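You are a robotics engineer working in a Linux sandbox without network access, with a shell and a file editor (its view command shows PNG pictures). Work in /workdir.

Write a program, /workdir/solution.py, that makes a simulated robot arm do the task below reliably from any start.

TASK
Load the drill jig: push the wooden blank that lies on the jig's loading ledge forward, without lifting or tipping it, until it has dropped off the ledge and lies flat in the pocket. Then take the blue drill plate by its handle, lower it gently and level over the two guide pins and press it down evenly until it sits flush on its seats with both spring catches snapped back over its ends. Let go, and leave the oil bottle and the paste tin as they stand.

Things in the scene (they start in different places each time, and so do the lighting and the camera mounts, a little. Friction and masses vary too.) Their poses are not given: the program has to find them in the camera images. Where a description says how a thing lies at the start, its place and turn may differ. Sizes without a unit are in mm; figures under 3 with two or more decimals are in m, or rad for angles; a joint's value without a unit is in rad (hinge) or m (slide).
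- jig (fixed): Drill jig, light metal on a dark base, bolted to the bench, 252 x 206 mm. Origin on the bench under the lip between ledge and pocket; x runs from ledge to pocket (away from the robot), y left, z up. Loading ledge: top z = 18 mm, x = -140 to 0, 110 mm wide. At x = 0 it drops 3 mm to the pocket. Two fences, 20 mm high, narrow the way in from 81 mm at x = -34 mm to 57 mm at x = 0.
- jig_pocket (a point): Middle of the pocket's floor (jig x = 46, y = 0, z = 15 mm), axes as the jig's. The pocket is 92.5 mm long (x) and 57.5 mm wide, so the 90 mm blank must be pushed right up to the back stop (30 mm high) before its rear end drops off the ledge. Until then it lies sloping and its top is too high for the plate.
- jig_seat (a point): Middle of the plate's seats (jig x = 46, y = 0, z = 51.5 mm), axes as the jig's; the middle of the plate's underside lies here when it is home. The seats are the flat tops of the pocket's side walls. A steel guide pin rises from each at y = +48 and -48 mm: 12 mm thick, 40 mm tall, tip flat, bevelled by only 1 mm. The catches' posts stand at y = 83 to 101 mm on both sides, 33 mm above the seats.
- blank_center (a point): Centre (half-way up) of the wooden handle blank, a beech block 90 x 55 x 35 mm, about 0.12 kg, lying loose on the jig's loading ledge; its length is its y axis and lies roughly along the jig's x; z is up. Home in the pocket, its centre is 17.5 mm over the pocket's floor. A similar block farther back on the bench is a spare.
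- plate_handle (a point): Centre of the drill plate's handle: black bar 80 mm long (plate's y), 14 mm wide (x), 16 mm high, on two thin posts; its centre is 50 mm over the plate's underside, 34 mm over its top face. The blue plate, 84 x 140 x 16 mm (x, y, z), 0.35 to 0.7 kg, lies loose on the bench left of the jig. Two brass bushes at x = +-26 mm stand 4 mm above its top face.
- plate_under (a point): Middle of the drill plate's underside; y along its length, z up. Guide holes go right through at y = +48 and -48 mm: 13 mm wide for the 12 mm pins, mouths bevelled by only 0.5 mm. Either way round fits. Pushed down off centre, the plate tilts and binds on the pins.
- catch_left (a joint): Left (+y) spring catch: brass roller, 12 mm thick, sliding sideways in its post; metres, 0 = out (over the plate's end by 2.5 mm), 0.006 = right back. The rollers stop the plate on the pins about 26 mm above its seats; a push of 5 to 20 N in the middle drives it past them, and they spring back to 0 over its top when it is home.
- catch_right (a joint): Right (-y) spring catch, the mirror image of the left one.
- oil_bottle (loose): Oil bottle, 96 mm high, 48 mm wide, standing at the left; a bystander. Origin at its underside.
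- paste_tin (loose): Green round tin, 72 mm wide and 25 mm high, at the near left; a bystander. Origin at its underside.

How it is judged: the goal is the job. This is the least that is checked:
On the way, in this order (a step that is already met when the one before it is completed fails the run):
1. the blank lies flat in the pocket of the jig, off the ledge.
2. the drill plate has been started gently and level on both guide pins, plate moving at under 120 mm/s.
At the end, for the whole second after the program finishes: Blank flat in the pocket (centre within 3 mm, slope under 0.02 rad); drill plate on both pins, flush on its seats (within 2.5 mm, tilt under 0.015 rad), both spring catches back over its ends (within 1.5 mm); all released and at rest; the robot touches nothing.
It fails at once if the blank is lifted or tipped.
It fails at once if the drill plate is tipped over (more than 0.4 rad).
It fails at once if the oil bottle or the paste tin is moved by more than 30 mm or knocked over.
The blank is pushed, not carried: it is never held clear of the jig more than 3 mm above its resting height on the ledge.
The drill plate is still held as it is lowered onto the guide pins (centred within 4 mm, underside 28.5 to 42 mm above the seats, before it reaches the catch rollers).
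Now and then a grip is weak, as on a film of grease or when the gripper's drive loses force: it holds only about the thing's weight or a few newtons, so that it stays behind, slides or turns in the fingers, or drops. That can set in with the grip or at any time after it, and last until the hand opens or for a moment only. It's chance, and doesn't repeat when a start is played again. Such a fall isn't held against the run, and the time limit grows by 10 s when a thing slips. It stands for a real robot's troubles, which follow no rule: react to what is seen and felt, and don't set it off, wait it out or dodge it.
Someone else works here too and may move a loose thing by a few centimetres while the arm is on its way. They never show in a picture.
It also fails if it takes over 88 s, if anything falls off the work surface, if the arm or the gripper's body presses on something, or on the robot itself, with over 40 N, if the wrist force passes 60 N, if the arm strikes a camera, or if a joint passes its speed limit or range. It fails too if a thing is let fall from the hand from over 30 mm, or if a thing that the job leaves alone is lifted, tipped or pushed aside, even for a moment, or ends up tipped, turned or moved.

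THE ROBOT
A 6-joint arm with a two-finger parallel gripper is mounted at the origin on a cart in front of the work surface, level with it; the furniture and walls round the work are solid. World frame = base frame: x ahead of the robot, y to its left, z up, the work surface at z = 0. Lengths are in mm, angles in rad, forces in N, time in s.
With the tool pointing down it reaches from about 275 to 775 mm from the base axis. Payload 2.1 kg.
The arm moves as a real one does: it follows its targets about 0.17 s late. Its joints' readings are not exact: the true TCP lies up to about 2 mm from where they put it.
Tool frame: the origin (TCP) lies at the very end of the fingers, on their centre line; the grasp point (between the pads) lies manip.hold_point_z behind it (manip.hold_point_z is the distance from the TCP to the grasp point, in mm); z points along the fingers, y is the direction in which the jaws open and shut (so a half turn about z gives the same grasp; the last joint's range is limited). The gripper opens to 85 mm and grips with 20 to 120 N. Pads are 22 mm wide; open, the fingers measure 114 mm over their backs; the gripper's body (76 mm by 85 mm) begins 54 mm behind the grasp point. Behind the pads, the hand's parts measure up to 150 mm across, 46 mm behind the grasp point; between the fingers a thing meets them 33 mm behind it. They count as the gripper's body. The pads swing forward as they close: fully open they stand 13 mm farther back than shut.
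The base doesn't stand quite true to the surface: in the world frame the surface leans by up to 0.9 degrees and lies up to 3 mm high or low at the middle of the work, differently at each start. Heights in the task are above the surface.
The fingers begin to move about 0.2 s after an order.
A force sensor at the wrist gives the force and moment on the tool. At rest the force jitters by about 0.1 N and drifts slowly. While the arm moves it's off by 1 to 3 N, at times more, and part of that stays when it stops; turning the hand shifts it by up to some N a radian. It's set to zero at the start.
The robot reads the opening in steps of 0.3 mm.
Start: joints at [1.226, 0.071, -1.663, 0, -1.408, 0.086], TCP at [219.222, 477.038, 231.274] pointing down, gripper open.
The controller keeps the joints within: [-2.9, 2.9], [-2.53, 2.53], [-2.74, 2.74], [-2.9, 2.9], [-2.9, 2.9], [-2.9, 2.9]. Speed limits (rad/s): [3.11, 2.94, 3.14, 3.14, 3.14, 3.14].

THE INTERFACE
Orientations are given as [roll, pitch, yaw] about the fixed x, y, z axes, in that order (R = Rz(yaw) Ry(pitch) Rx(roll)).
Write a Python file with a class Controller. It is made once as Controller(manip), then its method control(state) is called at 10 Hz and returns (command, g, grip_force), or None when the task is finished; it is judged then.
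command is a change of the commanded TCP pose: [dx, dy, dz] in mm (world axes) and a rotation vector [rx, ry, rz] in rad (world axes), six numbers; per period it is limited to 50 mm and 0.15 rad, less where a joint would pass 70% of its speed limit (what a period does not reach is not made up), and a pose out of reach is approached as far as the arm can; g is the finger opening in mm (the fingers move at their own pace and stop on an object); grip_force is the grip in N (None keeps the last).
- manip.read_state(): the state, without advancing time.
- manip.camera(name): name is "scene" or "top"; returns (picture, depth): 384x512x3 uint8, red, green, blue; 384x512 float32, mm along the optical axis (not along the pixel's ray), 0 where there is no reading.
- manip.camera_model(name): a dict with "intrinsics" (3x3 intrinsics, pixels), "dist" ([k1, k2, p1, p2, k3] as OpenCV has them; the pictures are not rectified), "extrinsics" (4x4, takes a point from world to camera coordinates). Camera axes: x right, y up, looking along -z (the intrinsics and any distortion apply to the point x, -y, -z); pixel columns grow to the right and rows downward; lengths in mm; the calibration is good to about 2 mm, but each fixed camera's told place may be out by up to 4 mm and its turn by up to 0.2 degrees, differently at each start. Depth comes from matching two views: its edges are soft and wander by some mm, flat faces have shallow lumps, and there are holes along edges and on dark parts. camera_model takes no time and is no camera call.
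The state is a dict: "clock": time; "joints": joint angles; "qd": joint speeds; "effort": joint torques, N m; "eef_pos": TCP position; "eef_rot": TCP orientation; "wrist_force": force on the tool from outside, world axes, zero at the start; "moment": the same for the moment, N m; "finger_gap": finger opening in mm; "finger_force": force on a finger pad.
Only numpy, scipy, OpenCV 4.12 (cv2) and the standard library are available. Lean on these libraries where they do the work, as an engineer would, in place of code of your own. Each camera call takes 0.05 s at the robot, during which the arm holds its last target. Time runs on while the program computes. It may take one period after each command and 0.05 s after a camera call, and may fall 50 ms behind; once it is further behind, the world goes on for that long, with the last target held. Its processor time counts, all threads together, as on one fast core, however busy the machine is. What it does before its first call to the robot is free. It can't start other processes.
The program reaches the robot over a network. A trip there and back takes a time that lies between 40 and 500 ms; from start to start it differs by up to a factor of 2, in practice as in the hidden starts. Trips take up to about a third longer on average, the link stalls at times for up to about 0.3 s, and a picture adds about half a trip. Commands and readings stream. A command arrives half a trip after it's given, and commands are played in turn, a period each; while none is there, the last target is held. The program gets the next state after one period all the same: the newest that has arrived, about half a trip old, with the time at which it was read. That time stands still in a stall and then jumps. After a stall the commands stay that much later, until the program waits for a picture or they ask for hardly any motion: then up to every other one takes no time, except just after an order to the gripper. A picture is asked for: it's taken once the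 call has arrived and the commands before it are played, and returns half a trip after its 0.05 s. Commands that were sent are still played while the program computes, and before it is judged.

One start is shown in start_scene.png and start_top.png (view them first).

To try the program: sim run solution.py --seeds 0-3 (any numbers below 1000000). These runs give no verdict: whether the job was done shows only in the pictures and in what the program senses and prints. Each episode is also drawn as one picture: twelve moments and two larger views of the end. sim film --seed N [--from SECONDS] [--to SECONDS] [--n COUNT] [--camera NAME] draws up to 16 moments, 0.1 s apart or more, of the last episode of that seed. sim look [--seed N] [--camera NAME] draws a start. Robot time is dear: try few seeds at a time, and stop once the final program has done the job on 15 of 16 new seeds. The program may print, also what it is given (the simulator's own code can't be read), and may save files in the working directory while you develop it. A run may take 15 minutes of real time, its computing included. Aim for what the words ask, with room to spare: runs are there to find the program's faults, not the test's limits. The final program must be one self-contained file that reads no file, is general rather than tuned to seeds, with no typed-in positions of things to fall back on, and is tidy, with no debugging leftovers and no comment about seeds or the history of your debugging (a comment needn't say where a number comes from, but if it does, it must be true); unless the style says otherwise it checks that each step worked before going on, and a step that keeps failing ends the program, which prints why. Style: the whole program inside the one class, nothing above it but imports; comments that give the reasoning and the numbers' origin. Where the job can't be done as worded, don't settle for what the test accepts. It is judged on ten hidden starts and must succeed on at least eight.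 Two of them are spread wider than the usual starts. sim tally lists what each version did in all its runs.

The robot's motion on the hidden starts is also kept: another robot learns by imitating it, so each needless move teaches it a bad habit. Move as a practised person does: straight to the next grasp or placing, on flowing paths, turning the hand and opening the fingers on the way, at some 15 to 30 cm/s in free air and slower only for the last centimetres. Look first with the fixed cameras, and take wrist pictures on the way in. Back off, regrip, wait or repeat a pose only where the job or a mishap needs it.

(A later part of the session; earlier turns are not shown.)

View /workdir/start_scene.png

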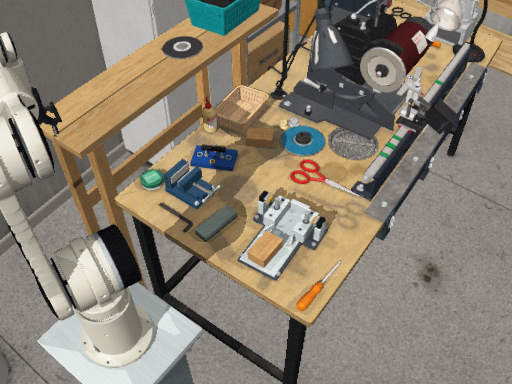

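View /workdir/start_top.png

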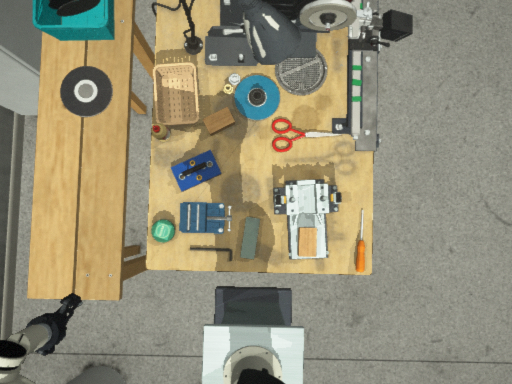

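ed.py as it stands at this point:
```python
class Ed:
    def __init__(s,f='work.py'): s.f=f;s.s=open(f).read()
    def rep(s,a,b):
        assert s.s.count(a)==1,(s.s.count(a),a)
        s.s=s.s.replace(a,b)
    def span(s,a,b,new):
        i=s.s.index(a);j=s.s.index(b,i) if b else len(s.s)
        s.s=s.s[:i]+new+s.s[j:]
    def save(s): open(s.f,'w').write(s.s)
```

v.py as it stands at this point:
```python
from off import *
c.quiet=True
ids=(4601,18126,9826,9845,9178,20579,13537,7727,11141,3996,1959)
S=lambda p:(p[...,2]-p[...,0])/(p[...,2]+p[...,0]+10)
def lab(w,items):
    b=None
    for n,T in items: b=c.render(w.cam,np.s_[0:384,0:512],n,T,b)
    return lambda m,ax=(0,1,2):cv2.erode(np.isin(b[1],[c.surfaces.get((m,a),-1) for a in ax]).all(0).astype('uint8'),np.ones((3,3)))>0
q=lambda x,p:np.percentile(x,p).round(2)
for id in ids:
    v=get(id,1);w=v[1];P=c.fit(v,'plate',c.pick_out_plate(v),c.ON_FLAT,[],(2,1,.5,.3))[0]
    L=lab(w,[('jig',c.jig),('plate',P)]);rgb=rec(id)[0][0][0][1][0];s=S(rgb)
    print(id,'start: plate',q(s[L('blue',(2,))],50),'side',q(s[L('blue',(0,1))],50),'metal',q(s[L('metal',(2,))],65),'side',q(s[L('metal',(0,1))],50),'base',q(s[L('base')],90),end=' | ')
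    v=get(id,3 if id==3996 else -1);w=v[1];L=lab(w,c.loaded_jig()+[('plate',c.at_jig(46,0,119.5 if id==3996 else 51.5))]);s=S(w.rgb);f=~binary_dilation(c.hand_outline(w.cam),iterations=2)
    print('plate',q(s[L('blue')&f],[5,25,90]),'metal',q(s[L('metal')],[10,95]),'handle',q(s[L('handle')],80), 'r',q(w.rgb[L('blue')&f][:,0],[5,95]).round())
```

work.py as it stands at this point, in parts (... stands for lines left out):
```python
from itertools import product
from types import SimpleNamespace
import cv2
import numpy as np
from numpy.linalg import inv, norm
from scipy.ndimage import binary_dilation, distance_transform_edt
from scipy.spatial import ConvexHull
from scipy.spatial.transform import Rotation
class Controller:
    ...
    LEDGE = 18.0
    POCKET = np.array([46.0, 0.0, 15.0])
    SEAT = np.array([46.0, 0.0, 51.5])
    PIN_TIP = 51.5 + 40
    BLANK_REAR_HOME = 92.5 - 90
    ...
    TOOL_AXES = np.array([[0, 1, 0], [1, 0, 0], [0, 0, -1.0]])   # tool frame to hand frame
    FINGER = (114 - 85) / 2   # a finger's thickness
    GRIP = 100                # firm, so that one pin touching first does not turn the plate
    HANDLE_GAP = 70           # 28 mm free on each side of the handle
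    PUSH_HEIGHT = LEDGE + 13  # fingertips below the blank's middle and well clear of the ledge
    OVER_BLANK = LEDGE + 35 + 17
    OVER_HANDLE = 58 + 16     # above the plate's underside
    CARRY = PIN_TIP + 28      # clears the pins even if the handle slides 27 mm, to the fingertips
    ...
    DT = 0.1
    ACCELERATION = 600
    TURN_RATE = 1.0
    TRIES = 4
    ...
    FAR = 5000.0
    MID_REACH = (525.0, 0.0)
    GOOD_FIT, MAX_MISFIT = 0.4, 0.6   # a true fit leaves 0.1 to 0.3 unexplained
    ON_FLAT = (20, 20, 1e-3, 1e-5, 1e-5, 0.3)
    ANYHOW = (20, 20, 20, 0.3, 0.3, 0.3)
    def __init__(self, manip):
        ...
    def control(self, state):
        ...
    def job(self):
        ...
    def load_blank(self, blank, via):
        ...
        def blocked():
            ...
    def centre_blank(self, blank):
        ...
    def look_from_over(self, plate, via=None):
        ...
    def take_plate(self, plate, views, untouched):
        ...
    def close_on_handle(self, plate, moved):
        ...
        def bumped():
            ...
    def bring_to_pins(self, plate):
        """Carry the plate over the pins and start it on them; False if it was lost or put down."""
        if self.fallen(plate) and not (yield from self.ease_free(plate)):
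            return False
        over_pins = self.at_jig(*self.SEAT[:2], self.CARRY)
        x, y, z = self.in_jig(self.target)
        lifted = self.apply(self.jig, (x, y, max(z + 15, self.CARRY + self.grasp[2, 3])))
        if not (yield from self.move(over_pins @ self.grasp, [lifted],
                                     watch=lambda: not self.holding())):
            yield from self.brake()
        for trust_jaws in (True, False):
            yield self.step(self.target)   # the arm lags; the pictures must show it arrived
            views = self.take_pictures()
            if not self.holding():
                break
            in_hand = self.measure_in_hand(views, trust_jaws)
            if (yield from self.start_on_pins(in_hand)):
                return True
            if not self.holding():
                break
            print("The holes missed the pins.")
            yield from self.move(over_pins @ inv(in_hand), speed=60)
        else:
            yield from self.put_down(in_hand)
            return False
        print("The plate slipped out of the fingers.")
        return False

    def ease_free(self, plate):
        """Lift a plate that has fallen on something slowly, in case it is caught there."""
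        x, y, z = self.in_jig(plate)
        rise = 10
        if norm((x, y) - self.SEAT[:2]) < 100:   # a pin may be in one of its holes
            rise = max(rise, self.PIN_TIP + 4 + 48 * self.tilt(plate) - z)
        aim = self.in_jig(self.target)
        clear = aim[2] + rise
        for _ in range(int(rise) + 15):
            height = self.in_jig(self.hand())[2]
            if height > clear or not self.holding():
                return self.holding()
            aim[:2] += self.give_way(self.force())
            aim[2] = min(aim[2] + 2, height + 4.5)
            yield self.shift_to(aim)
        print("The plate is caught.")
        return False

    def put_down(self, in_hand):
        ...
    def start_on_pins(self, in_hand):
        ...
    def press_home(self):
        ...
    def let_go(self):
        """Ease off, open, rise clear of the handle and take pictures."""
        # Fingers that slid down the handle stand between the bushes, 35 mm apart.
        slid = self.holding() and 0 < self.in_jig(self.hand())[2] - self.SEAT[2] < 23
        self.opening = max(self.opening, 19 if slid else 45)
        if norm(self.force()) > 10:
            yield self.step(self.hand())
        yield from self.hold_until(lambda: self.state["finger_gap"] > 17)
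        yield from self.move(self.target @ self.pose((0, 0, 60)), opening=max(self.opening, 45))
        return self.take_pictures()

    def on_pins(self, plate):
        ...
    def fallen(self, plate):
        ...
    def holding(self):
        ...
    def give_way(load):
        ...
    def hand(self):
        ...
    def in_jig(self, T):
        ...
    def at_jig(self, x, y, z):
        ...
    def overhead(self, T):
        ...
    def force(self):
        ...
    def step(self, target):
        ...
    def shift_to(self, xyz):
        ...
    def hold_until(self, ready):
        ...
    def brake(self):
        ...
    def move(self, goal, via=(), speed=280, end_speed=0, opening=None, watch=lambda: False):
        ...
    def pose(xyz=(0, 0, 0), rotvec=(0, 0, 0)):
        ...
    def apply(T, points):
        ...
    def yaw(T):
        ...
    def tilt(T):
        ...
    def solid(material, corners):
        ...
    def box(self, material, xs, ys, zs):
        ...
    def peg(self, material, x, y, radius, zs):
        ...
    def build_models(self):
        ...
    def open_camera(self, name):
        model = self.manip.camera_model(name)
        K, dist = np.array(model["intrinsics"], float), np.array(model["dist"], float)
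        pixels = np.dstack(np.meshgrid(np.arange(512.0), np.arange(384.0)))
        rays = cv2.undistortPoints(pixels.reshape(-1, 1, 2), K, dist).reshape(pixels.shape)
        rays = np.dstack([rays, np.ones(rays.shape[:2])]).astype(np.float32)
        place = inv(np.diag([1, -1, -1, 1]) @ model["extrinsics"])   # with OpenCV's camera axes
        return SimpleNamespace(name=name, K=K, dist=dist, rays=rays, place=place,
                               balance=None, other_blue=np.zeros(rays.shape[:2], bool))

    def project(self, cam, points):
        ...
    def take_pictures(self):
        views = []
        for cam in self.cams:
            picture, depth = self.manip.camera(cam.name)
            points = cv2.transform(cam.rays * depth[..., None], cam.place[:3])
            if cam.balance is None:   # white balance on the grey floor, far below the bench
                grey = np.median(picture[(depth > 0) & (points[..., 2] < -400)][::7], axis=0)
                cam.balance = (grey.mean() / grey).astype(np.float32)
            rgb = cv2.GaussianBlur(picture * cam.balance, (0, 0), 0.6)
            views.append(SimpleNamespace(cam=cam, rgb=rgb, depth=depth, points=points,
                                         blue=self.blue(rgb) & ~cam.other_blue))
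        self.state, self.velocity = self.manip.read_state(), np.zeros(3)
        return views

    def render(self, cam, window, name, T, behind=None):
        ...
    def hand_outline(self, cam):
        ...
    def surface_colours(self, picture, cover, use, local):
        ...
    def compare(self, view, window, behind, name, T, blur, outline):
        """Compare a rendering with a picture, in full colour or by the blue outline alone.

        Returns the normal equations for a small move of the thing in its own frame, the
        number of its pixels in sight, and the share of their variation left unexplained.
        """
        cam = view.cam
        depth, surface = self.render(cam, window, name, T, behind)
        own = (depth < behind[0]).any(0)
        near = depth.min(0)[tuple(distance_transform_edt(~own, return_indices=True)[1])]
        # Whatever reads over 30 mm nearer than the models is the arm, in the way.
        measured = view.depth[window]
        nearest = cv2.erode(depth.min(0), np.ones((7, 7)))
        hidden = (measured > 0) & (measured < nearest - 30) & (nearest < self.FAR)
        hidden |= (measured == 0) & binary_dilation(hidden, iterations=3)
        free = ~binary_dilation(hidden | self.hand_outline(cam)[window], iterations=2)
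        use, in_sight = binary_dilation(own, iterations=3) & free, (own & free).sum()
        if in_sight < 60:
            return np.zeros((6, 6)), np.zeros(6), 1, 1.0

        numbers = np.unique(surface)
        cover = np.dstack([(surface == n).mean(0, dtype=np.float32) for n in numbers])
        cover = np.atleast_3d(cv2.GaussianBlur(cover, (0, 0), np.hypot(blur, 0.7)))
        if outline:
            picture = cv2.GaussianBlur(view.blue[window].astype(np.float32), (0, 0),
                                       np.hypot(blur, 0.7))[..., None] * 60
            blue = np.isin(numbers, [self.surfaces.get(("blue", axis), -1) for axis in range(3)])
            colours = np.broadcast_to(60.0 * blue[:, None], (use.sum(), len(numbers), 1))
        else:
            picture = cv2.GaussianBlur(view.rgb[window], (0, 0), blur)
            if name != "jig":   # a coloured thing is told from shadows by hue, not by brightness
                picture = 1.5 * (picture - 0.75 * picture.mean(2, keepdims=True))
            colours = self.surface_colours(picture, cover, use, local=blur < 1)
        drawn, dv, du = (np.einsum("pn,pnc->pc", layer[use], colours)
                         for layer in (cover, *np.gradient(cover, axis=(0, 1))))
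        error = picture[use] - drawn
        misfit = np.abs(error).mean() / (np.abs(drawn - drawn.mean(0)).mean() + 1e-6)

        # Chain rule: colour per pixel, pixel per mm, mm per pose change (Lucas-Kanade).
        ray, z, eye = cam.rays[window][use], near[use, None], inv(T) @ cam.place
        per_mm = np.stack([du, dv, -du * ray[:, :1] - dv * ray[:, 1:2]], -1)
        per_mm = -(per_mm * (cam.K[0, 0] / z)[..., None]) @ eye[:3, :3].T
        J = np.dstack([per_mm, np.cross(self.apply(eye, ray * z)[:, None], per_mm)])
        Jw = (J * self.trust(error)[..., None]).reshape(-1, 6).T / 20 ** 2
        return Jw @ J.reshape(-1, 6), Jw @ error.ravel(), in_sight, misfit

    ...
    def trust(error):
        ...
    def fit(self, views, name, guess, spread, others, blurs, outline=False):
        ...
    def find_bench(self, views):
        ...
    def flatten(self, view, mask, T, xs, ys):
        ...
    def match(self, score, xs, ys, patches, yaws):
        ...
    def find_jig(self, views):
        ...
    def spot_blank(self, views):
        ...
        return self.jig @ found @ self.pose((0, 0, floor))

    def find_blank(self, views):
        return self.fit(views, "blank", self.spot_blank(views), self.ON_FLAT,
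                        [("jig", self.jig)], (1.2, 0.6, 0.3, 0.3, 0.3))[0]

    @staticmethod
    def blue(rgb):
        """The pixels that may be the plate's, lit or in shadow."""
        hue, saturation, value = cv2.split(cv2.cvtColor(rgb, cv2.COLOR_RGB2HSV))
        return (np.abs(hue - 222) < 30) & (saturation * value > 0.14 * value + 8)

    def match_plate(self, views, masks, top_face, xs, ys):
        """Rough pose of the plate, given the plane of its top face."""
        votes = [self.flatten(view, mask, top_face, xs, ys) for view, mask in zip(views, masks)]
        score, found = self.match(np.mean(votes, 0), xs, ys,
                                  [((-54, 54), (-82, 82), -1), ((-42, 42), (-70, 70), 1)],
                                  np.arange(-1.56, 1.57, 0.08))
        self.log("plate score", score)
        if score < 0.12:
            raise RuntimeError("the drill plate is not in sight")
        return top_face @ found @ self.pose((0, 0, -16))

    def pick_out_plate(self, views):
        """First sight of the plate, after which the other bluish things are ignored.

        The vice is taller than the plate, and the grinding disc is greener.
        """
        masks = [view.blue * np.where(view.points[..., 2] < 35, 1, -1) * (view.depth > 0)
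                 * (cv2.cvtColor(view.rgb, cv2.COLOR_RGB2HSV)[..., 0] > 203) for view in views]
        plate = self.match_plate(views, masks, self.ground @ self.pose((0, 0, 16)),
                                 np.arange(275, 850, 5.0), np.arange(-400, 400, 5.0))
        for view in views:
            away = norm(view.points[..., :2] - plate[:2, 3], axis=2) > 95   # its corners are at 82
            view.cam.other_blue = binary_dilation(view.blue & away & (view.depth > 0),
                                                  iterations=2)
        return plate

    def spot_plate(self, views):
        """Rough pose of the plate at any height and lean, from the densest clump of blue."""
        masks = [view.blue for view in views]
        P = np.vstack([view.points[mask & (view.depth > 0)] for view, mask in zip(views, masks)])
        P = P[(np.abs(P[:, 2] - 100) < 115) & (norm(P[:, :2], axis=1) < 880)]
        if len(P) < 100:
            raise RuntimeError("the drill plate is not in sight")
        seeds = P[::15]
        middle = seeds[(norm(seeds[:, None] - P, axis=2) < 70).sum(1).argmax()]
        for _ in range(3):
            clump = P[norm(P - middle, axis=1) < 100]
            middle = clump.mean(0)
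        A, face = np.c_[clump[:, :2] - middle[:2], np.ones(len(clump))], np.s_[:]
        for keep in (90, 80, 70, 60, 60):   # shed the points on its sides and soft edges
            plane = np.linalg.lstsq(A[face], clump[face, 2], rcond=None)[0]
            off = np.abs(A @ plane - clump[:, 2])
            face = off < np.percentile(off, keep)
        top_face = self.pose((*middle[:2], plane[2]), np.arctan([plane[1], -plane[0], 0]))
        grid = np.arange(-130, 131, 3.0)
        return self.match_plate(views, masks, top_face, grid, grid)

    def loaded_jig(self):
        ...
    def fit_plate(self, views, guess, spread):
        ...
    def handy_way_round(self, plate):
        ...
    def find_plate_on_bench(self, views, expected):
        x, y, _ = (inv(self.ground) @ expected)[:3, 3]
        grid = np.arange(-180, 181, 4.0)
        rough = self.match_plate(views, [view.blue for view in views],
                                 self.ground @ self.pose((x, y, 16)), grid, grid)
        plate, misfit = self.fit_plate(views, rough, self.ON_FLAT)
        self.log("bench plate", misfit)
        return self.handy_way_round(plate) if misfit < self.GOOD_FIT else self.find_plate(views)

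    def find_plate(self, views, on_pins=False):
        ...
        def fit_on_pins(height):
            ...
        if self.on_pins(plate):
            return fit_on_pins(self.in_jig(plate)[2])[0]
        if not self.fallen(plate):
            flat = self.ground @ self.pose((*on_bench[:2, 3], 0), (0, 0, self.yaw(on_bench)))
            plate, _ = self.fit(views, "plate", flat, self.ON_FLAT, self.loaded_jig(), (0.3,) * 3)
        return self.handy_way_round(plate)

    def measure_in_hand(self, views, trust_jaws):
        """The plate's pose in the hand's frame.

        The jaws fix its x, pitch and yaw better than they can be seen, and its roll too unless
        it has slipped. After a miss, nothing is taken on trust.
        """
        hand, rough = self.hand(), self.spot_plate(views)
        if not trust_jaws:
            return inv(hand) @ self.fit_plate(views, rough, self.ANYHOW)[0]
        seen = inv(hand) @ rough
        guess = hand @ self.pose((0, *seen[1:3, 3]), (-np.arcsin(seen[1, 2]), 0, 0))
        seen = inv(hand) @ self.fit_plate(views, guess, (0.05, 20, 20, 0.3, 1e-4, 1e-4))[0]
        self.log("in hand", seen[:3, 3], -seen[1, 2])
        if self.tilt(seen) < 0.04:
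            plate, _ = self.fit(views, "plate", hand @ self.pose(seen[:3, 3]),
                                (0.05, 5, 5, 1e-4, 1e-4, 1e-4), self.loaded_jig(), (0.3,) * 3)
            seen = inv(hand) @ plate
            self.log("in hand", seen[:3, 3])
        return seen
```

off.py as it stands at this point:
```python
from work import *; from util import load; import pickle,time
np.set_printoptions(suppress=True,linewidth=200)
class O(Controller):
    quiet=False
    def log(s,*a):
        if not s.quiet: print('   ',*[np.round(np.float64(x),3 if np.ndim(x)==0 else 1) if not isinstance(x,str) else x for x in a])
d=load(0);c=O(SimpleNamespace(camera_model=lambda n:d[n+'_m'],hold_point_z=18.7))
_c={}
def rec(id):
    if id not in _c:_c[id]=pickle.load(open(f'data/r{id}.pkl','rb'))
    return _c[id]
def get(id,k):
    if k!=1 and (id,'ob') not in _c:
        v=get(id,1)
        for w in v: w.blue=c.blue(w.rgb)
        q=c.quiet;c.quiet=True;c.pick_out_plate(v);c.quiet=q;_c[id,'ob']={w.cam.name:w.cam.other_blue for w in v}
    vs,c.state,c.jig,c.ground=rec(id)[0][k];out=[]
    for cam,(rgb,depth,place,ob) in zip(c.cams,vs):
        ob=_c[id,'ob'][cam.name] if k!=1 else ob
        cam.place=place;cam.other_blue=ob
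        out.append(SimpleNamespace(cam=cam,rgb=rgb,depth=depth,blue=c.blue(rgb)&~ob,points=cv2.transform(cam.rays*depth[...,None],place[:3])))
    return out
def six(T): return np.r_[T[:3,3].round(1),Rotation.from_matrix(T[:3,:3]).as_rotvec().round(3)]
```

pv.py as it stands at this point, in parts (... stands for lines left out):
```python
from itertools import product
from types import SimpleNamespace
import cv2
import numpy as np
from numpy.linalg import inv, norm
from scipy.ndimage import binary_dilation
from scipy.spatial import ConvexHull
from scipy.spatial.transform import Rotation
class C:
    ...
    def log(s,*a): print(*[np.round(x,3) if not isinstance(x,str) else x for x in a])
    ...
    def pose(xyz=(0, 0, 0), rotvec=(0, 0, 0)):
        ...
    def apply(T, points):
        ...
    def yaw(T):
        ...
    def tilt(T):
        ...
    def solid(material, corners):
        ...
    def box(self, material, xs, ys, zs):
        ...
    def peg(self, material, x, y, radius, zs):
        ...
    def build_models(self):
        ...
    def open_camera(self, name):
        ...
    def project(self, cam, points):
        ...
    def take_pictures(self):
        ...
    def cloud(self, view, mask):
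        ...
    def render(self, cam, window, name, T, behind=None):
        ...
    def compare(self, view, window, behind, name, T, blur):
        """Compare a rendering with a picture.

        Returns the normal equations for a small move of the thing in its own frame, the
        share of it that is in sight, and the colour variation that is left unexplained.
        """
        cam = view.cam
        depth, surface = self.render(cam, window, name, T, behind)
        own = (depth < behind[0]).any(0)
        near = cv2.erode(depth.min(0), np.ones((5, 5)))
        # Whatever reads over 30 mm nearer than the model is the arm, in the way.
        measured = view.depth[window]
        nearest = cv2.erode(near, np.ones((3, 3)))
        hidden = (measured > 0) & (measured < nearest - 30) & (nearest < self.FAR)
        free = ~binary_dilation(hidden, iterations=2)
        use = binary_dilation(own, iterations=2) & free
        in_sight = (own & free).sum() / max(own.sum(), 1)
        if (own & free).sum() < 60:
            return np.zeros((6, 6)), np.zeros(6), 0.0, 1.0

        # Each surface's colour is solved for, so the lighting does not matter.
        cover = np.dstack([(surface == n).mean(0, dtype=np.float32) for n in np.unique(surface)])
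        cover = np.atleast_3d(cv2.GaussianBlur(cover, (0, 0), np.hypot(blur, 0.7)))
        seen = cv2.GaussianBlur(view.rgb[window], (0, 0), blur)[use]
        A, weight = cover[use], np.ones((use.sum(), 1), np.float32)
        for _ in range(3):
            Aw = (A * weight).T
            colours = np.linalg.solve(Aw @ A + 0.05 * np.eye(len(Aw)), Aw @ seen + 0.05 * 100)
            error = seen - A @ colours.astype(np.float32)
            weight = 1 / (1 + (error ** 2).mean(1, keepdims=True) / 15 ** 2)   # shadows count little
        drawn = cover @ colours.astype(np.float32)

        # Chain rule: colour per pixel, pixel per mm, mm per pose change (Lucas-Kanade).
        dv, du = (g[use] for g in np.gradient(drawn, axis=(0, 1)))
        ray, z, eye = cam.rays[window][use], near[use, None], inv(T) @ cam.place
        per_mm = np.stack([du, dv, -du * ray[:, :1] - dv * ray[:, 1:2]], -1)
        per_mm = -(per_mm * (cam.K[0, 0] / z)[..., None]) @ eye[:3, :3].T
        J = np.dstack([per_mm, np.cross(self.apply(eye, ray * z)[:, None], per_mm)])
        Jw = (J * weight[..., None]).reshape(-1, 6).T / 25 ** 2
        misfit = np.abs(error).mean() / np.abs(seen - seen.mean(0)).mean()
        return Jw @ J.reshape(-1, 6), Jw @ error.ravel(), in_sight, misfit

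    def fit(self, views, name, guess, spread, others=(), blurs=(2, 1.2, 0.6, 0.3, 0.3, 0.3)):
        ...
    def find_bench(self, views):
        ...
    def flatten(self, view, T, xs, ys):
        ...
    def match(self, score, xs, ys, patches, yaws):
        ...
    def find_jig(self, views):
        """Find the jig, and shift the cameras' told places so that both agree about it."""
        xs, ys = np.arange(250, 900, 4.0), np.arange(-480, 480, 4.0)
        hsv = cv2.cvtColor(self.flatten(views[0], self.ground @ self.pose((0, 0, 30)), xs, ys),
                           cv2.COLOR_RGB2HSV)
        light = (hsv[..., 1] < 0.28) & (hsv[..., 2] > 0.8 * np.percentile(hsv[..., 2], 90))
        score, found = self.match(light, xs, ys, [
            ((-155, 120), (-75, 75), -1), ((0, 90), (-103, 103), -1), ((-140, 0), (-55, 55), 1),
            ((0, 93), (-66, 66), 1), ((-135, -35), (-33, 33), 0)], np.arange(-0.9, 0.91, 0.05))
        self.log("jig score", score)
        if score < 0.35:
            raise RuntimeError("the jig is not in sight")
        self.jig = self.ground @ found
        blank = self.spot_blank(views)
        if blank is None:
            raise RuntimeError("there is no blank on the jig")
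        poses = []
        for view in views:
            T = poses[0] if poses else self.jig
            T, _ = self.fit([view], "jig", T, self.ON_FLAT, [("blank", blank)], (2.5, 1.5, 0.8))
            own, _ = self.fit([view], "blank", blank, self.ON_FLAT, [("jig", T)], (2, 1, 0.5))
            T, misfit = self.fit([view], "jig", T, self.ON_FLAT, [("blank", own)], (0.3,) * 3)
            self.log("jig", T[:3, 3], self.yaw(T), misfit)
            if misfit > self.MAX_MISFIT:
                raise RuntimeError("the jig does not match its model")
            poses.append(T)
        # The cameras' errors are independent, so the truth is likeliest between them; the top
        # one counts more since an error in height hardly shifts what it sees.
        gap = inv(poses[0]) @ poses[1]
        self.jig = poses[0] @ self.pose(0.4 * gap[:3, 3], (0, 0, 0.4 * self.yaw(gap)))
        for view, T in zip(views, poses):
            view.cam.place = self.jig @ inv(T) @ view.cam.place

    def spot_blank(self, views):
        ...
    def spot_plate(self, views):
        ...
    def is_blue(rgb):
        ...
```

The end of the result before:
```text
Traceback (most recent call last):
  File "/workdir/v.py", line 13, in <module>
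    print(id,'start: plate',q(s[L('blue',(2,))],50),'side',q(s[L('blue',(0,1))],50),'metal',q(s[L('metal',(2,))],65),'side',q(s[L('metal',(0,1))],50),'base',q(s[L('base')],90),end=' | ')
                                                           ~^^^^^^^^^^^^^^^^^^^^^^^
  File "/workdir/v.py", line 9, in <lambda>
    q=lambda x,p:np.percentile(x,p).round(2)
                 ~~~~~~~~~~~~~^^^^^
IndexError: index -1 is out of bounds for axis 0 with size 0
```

```bash
cd /workdir; sed -i "s/q=lambda x,p:np.percentile(x,p).round(2)/q=lambda x,p:np.percentile(x,p).round(2) if len(x) else '-'/" v.py; python3 v.py
```

```text
4601 start: plate 0.64 side - metal 0.06 side 0.04 base 0.11 | plate [0.57 0.6  0.65] metal [0.04 0.08] handle 0.1 r [18. 41.]
18126 start: plate 0.64 side 0.55 metal 0.06 side 0.05 base 0.12 | plate [0.55 0.59 0.64] metal [0.05 0.08] handle 0.08 r [16. 38.]
9826 start: plate 0.65 side - metal 0.05 side 0.04 base 0.08 | plate [0.54 0.59 0.66] metal [0.05 0.06] handle 0.09 r [14. 38.]
9845 start: plate 0.47 side - metal 0.02 side -0.09 base -0.05 | plate [0.21 0.29 0.49] metal [-0.08  0.02] handle -0.14 r [47. 66.]
9178 start: plate 0.6 side - metal -0.01 side -0.07 base -0.04 | plate [0.52 0.56 0.6 ] metal [-0.06 -0.  ] handle -0.0 r [16. 46.]
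20579 start: plate 0.47 side - metal 0.02 side -0.04 base -0.02 | plate [0.21 0.3  0.46] metal [-0.02  0.03] handle -0.13 r [49. 65.]
13537 start: plate 0.51 side - metal 0.02 side -0.04 base 0.0 | plate [0.21 0.25 0.53] metal [-0.02  0.03] handle -0.12 r [39. 62.]
7727 start: plate 0.42 side 0.14 metal 0.03 side -0.09 base -0.08 | plate [0.12 0.14 0.41] metal [-0.08  0.04] handle -0.2 r [54. 69.]
11141 start: plate 0.63 side 0.52 metal 0.01 side -0.04 base 0.04 | plate [0.52 0.59 0.63] metal [-0.04  0.02] handle 0.04 r [16. 44.]
3996 start: plate 0.48 side - metal 0.08 side 0.03 base 0.03 | plate [0.35 0.4  0.52] metal [0.04 0.09] handle -0.02 r [49. 62.]
1959 start: plate 0.65 side 0.59 metal 0.04 side 0.03 base 0.08 | plate [0.58 0.62 0.65] metal [0.03 0.07] handle 0.09 r [17. 38.]
```

```bash
cd /workdir; python3 - <<'E'
from ed import *
e=Ed()
e.rep("depth=depth, points=points,\n                                         blue=self.blue(rgb) & ~cam.other_blue))","depth=depth, points=points))")
e.rep("balance=None, other_blue","balance=None, dark_grey=0.0,\n                               other_blue")
e.span("    def blue(rgb)","    def match_plate",'''    def blueness(rgb):
        return (rgb[..., 2] - rgb[..., 0]) / (rgb[..., 2] + rgb[..., 0] + 10)

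    def blue(self, view, window=np.s_[:]):
        """The pixels that may be the plate's.

        Lit, its blueness is over 0.4. In shadow it depends on the room's light, but stays at
        least 0.2 above that of the jig's dark greys.
        """
        rgb = view.rgb[window]
        limit = np.interp(rgb[..., 0], (75, 130), (view.cam.dark_grey + 0.14, 0.25))
        return (self.blueness(rgb) > limit) & (rgb[..., 2] > 1.1 * rgb[..., 1])

''')
e.span("        masks = [view.blue * np.where","        plate = self.match_plate",'''        masks = []
        for view in views:
            x, y, z = cv2.split(cv2.transform(view.points, inv(self.jig)[:3]))
            dark_jig = (np.abs(x - 46) < 44) & (np.abs(y) < 100) & (view.rgb[..., 0] < 130)
            view.cam.dark_grey = np.median(self.blueness(view.rgb[dark_jig]))
            strong = self.blue(view) & (view.rgb[..., 2] > 1.3 * view.rgb[..., 1])
            masks.append((strong & (view.depth > 0)) * np.where(z < 35, 1, -1))
''')
e.rep("binary_dilation(view.blue & away & (view.depth > 0),","binary_dilation(self.blue(view) & away & (view.depth > 0),")
e.rep("masks = [view.blue for view in views]","masks = [self.blue(view) & ~view.cam.other_blue for view in views]")
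e.rep("""        rough = self.match_plate(views, [view.blue for view in views],
                                 self.ground @ self.pose((x, y, 16)), grid, grid)""","""        masks = [self.blue(view) & ~view.cam.other_blue for view in views]
        rough = self.match_plate(views, masks, self.ground @ self.pose((x, y, 16)), grid, grid)""")
e.rep("view.blue[window].astype","self.blue(view, window).astype")
e.rep("        use, in_sight =","        if outline:\n            free &= ~cam.other_blue[window]\n        use, in_sight =")
e.span("    def measure_in_hand",None,'''    def measure_in_hand(self, views, trust_jaws):
        """The plate's pose in the hand's frame.

        The jaws fix its x, pitch and yaw better than they can be seen, and its roll too unless
        it has slipped. After a miss, nothing is taken on trust.
        """
        hand = self.hand()
        spread = (0.05, 20, 20, 0.3, 1e-4, 1e-4) if trust_jaws else self.ANYHOW
        plate, misfit = self.fit_plate(views, hand @ inv(self.grasp), spread)
        slip = self.grasp @ inv(hand) @ plate
        if misfit > self.GOOD_FIT or norm(slip[:3, 3]) > 6 or self.tilt(slip) > 0.06:
            print("The plate has shifted in the fingers.")
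            rough = inv(hand) @ self.spot_plate(views)
            afresh = hand @ self.pose((0, *rough[1:3, 3]), (-np.arcsin(rough[1, 2]), 0, 0))
            plate, misfit = min((self.fit_plate(views, guess, spread) for guess in (plate, afresh)),
                                key=lambda result: result[1])
        seen = inv(hand) @ plate
        self.log("in hand", seen[:3, 3], -seen[1, 2], misfit)
        x, y, z = self.apply(seen, (0, 0, 50))   # the handle has to be between the pads
        if (misfit > self.MAX_MISFIT or self.tilt(seen) > 0.45
                or not (abs(x) < 6 and abs(y) < 25 and -6 < z < 40)):
            return None
        if trust_jaws and self.tilt(seen) < 0.04:
            plate, _ = self.fit(views, "plate", hand @ self.pose(seen[:3, 3]),
                                (0.05, 5, 5, 1e-4, 1e-4, 1e-4), self.loaded_jig(), (0.3,) * 3)
        return inv(hand) @ plate
''')
e.span("            yield from self.brake()\n","    def ease_free",'''            yield from self.brake()
        in_hand = inv(self.grasp)
        for trust_jaws in (True, False):
            if self.holding():
                yield self.step(self.target)   # the arm lags; the pictures must show it arrived
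                views = self.take_pictures()
            seen = self.measure_in_hand(views, trust_jaws) if self.holding() else None
            if seen is None:
                continue
            in_hand = seen
            if (yield from self.start_on_pins(in_hand)):
                return True
            if self.holding():
                print("The holes missed the pins.")
                yield from self.move(over_pins @ inv(in_hand), speed=60)
        if self.holding():
            print("Putting the plate down for a fresh grip.")
            yield from self.put_down(in_hand)
        else:
            print("The plate slipped out of the fingers.")
        return False

''')
# after a loss there is no need to climb further or to stop for an extra look
e.rep('''        yield from self.move(self.target @ self.pose((0, 0, 60)), opening=max(self.opening, 45))
''','''        yield from self.move(self.target @ self.pose((0, 0, 60)), opening=max(self.opening, 45))
''')
e.rep('''        # Fingers that slid down''','''        x, y, z = self.in_jig(self.target)
        if z > self.CARRY and norm((x, y) - self.SEAT[:2]) > 150:   # already clear of everything
            self.opening = self.HANDLE_GAP
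            yield self.step(self.target)
            return self.take_pictures()
        # Fingers that slid down''')
e.save()
e=Ed('off.py')
e.rep("blue=c.blue(rgb)&~ob,","");e.rep("        for w in v: w.blue=c.blue(w.rgb)\n","        for w,x in zip(v,rec(id)[0][0][0]): w.rgb,w.depth=x[:2];w.points=cv2.transform(w.cam.rays*w.depth[...,None],w.cam.place[:3])\n")
e.rep("c.pick_out_plate(v);","_c[id,'p']=c.pick_out_plate(v);")
e.rep("w.cam.name:w.cam.other_blue","w.cam.name:(w.cam.other_blue,w.cam.dark_grey)")
e.rep("ob=_c[id,'ob'][cam.name] if k!=1 else ob","ob,cam.dark_grey=_c[id,'ob'][cam.name] if k!=1 else (ob,0)")
e.save()
E
cat > v.py <<'E'
from off import *
c.quiet=True;cols=[]
for id in (4601,18126,9826,9845,9178,20579,13537,7727,11141,3996,1959):
    v=get(id,2);print(id,np.round([x.dark_grey for x in c.cams],2));A=c.find_plate_on_bench(v,_c[id,'p']) if 0 else None
    import off;A=c.find_plate_on_bench(v,off._c[id,'p']);B,m=c.fit_plate(v,c.spot_plate(v),c.ANYHOW);print('   bench free',six(inv(A)@B),round(m,2),'first',(inv(A)@off._c[id,'p'])[:2,3].round())
    v=get(id,3 if id==3996 else -2);print('   hand',six(c.measure_in_hand(v,True)),six(c.measure_in_hand(v,False)))
    if id!=3996:
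      v=get(id,-1);A,m0=c.fit_plate(v,c.at_jig(46,0,61.5),(.1,.1,20,1e-4,1e-4,1e-4));B,m=c.fit_plate(v,c.spot_plate(v),c.ANYHOW);print('   seat',c.in_jig(A).round(1),round(m0,2),six(inv(c.jig)@B),round(m,2))
    col=[]
    for w in v:
      u,vv=c.project(w.cam,c.at_jig(46,0,60)[:3,3])[0].astype(int);win=np.s_[vv-55:vv+45,u-45:u+45]
      col+=[np.dstack([c.blue(w)[win]*255,c.hand_outline(w.cam)[win]*150,w.cam.other_blue[win]*220])]
    cols.append(np.vstack(col))
cv2.imwrite('b.png',cv2.resize(np.hstack(cols).astype('uint8'),None,fx=2,fy=2))
E
python3 v.py
```

View /workdir/b.png

```text
4601 [0.06 0.05]
   bench free [ 0.1    0.1   -0.4   -0.008  0.003 -0.002] 0.16 first [1. 1.]
   hand [  0.1  -0.9 -31.6  -0.   -0.    0. ] [  1.9    -0.2   -33.8    -0.01   -0.012   0.009]
   seat [46.1 -0.1 52.4] 0.2 [45.5   -0.2   52.6    0.011  0.006  0.02 ] 0.18
18126 [0.06 0.05]
   bench free [ 0.4    0.1   -0.5   -0.003  0.    -0.002] 0.15 first [-17.  11.]
The plate has shifted in the fingers.
   hand [  0.1   1.1 -33.   -0.   -0.    0. ] [  2.8     3.    -36.5    -0.01   -0.002  -0.001]
   seat [45.9  0.1 52. ] 0.2 [46.1    1.    51.4    0.011  0.009  0.016] 0.18
9826 [0.05 0.04]
   bench free [ 0.8    0.4   -1.    -0.006 -0.018 -0.005] 0.18 first [ 10. -23.]
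The plate has shifted in the fingers.
Traceback (most recent call last):
  File "/workdir/v.py", line 6, in <module>
    v=get(id,3 if id==3996 else -2);print('   hand',six(c.measure_in_hand(v,True)),six(c.measure_in_hand(v,False)))
                                                                                   ~~~^^^^^^^^^^^^^^^^^^^^^^^^^^^^
  File "/workdir/off.py", line 23, in six
    def six(T): return np.r_[T[:3,3].round(1),Rotation.from_matrix(T[:3,:3]).as_rotvec().round(3)]
                             ~^^^^^^
TypeError: 'NoneType' object is not subscriptable
```

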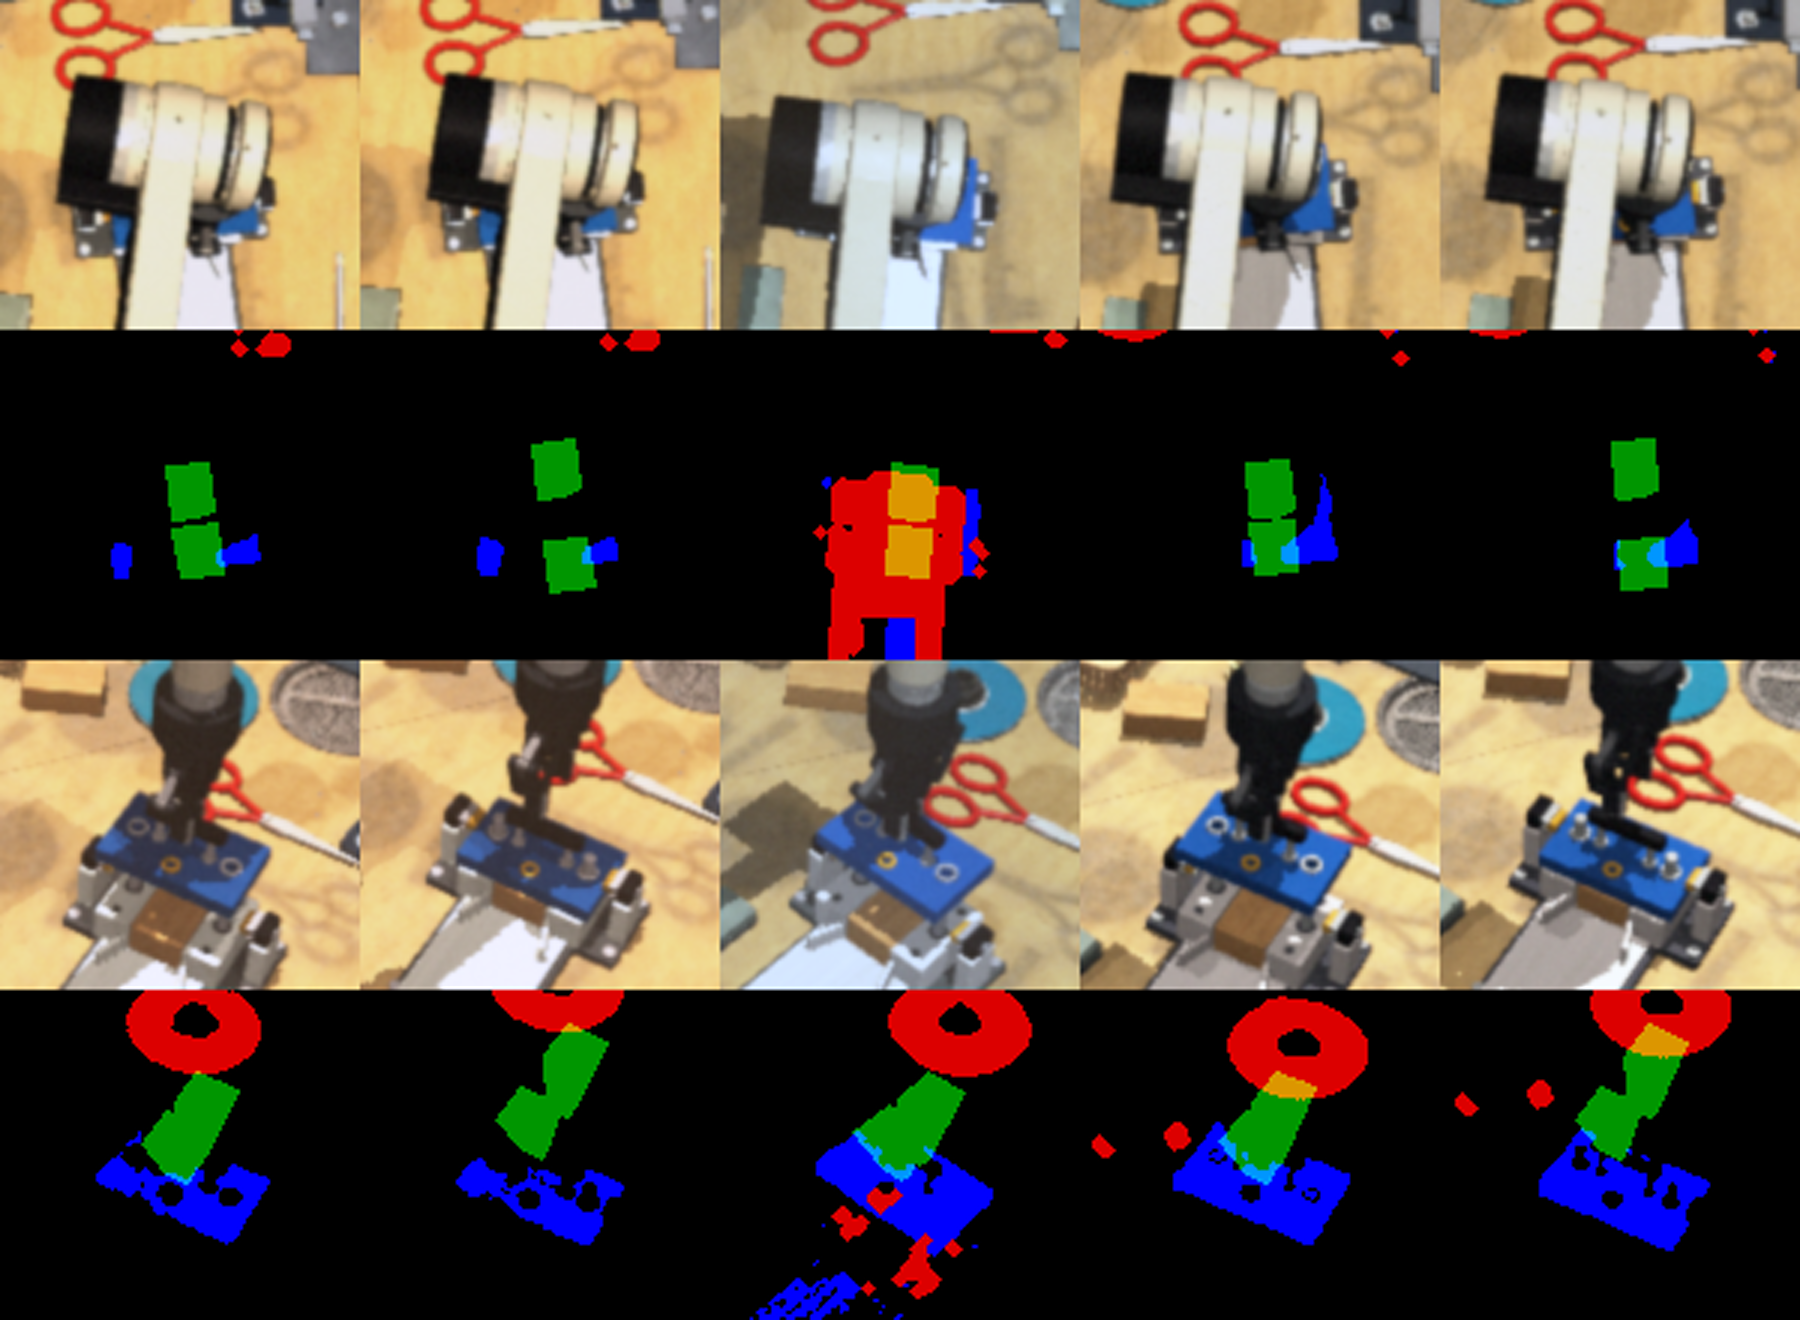

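```bash
cd /workdir; python3 - <<'E'
from ed import *
e=Ed()
e.rep("        return Jw @ J.reshape(-1, 6), Jw @ error.ravel(), in_sight, misfit\n",'''        H, g = Jw @ J.reshape(-1, 6), Jw @ error.ravel()

        # With the other camera blocked, only depth tells the distance along this line of sight.
        inside = ~binary_dilation(~own, iterations=3) & free & (measured > 0)
        if name == "plate" and inside.sum() > 100:
            sight = eye[:3, :3] @ ray.mean(0)
            H += 3 * np.outer(np.r_[sight, 0, 0, 0], np.r_[sight, 0, 0, 0])
            g[:3] += 3 * sight * np.median((measured - depth[2])[inside])
        return H, g, in_sight, misfit
''')
e.rep("            points = cv2.transform(cam.rays","            depth = depth * cam.depth_scale\n            points = cv2.transform(cam.rays")
e.rep("dark_grey=0.0,","dark_grey=0.0, depth_scale=1.0,")
e.rep('''            view.cam.place = self.jig @ inv(T) @ view.cam.place
''','''            correction = self.jig @ inv(T)
            view.cam.place = correction @ view.cam.place
            # Scale later depth readings so that the bench around the jig comes out at height 0.
            P = self.apply(inv(self.jig) @ correction, view.points[view.depth > 0][::3])
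            bench = np.median(P[(np.abs(P[:, 2]) < 18) & (norm(P[:, :2], axis=1) < 350)
                                & (np.abs(P[:, 1]) > 110), 2])
            eye = self.in_jig(view.cam.place)[2]
            view.cam.depth_scale = float(eye / (eye - bench))
''')
e.save()
e=Ed('off.py')
e.rep("        out.append(","""        if c.jig is not None:
          P=c.apply(inv(c.jig)@place,(cam.rays*depth[...,None])[depth>0]);b=np.median(P[(abs(P[:,2])<18)&(norm(P[:,:2],axis=1)<350)&(abs(P[:,1])>110),2]);ey=c.in_jig(place)[2];depth=depth*float(ey/(ey-b))
        out.append(""")
e.rep("def six(T): return ","def six(T): return None if T is None else ")
e.save()
E
python3 v.py
```

View /workdir/b.png

```text
4601 [0.06 0.05]
   bench free [ 0.5    0.4   -1.    -0.008 -0.    -0.004] 0.16 first [1. 0.]
   hand [  0.3  -0.7 -32.1  -0.    0.    0. ] [  2.7     0.2   -34.7    -0.01   -0.012   0.009]
   seat [46.4 -0.  51.7] 0.22 [47.6    0.7   50.     0.011  0.001  0.019] 0.22
18126 [0.06 0.05]
   bench free [ 0.6    0.2   -0.9   -0.003 -0.002 -0.003] 0.15 first [-18.  11.]
The plate has shifted in the fingers.
   hand [  0.2   1.4 -33.6  -0.    0.    0. ] [  2.9     3.    -36.5    -0.01   -0.003  -0.001]
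   seat [46.   0.1 51.9] 0.21 [46.     1.    51.6    0.013  0.01   0.017] 0.18
9826 [0.05 0.04]
   bench free [ 1.2    0.5   -1.8   -0.007 -0.019 -0.004] 0.19 first [ 10. -23.]
   hand [  0.1  -0.3 -31.6  -0.    0.    0. ] [  1.8     0.6   -34.1    -0.023   0.002   0.004]
   seat [46.1 -0.1 51.6] 0.17 [45.6   -0.1   51.6   -0.005  0.004  0.013] 0.14
9845 [-0.02 -0.08]
   bench free [ 0.4    0.9   -1.4    0.002  0.011 -0.003] 0.19 first [-7. -5.]
   hand [  0.3  -0.5 -31.5  -0.    0.    0. ] [  3.4     0.8   -35.     -0.01   -0.007  -0.004]
   seat [46.4 -0.1 52.2] 0.2 [47.5    0.6   50.8    0.015  0.01   0.017] 0.16
9178 [-0.07 -0.06]
   bench free [ 1.     1.2   -3.3   -0.013  0.028 -0.01 ] 0.22 first [-3. -2.]
The plate has shifted in the fingers.
   hand [  0.3   0.6 -33.2  -0.    0.    0. ] [  2.8     2.    -36.8    -0.021   0.013   0.001]
   seat [46.4 -0.  50.6] 0.24 [47.5    1.4   48.9    0.03   0.011  0.026] 0.2
20579 [-0.03 -0.04]
   bench free [ 0.2    0.7   -1.1   -0.002  0.01  -0.001] 0.17 first [ 1. -5.]
   hand [  0.1  -1.4 -31.2  -0.    0.    0. ] [  1.4    -0.7   -33.1    -0.013  -0.001   0.008]
   seat [46.3 -0.2 52.2] 0.19 [47.1    0.4   51.2    0.021  0.006  0.021] 0.17
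13537 [ 0.   -0.04]
   bench free [ 0.9    0.8   -1.6   -0.006  0.009 -0.004] 0.17 first [-4. -3.]
   hand [  0.2   0.3 -32.   -0.    0.    0. ] [  2.4     1.2   -34.7    -0.013  -0.      0.002]
   seat [46.4 -0.  50.9] 0.23 [48.     1.    48.6   -0.001  0.008  0.007] 0.18
7727 [-0.08 -0.09]
   bench free [ 1.3    0.5   -3.5    0.014  0.002  0.005] 0.19 first [-19. -10.]
   hand [  0.1   0.8 -33.6  -0.    0.    0. ] [  1.8     1.7   -35.9    -0.019   0.009   0.001]
   seat [46.2  0.2 51.1] 0.27 [48.1    1.7   48.5   -0.017  0.013  0.007] 0.18
11141 [-0.01 -0.03]
   bench free [ 0.5    0.    -0.9    0.004  0.002  0.003] 0.25 first [23. -4.]
The plate has shifted in the fingers.
   hand [  0.3   1.  -31.6  -0.    0.    0. ] [  4.7     3.    -36.6    -0.002   0.004   0.008]
   seat [46.2 -0.3 52.4] 0.2 [46.5   -0.3   51.9    0.015  0.02   0.021] 0.18
3996 [0.05 0.03]
   bench free [ 0.8    0.6   -1.9   -0.012  0.002 -0.006] 0.19 first [-0. -2.]
   hand [  0.2  -1.1 -32.4  -0.   -0.    0. ] [  3.1     0.7   -35.9     0.002  -0.012   0.006]
1959 [0.04 0.03]
   bench free [ 0.4    1.6   -2.9   -0.006 -0.004 -0.002] 0.19 first [-7. -6.]
   hand [  0.2  -0.2 -31.8  -0.   -0.    0. ] [  2.8     1.2   -34.9    -0.024   0.002  -0.003]
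   seat [46.4  0.1 51.4] 0.21 [48.1    1.4   49.2    0.014 -0.005  0.008] 0.22
```

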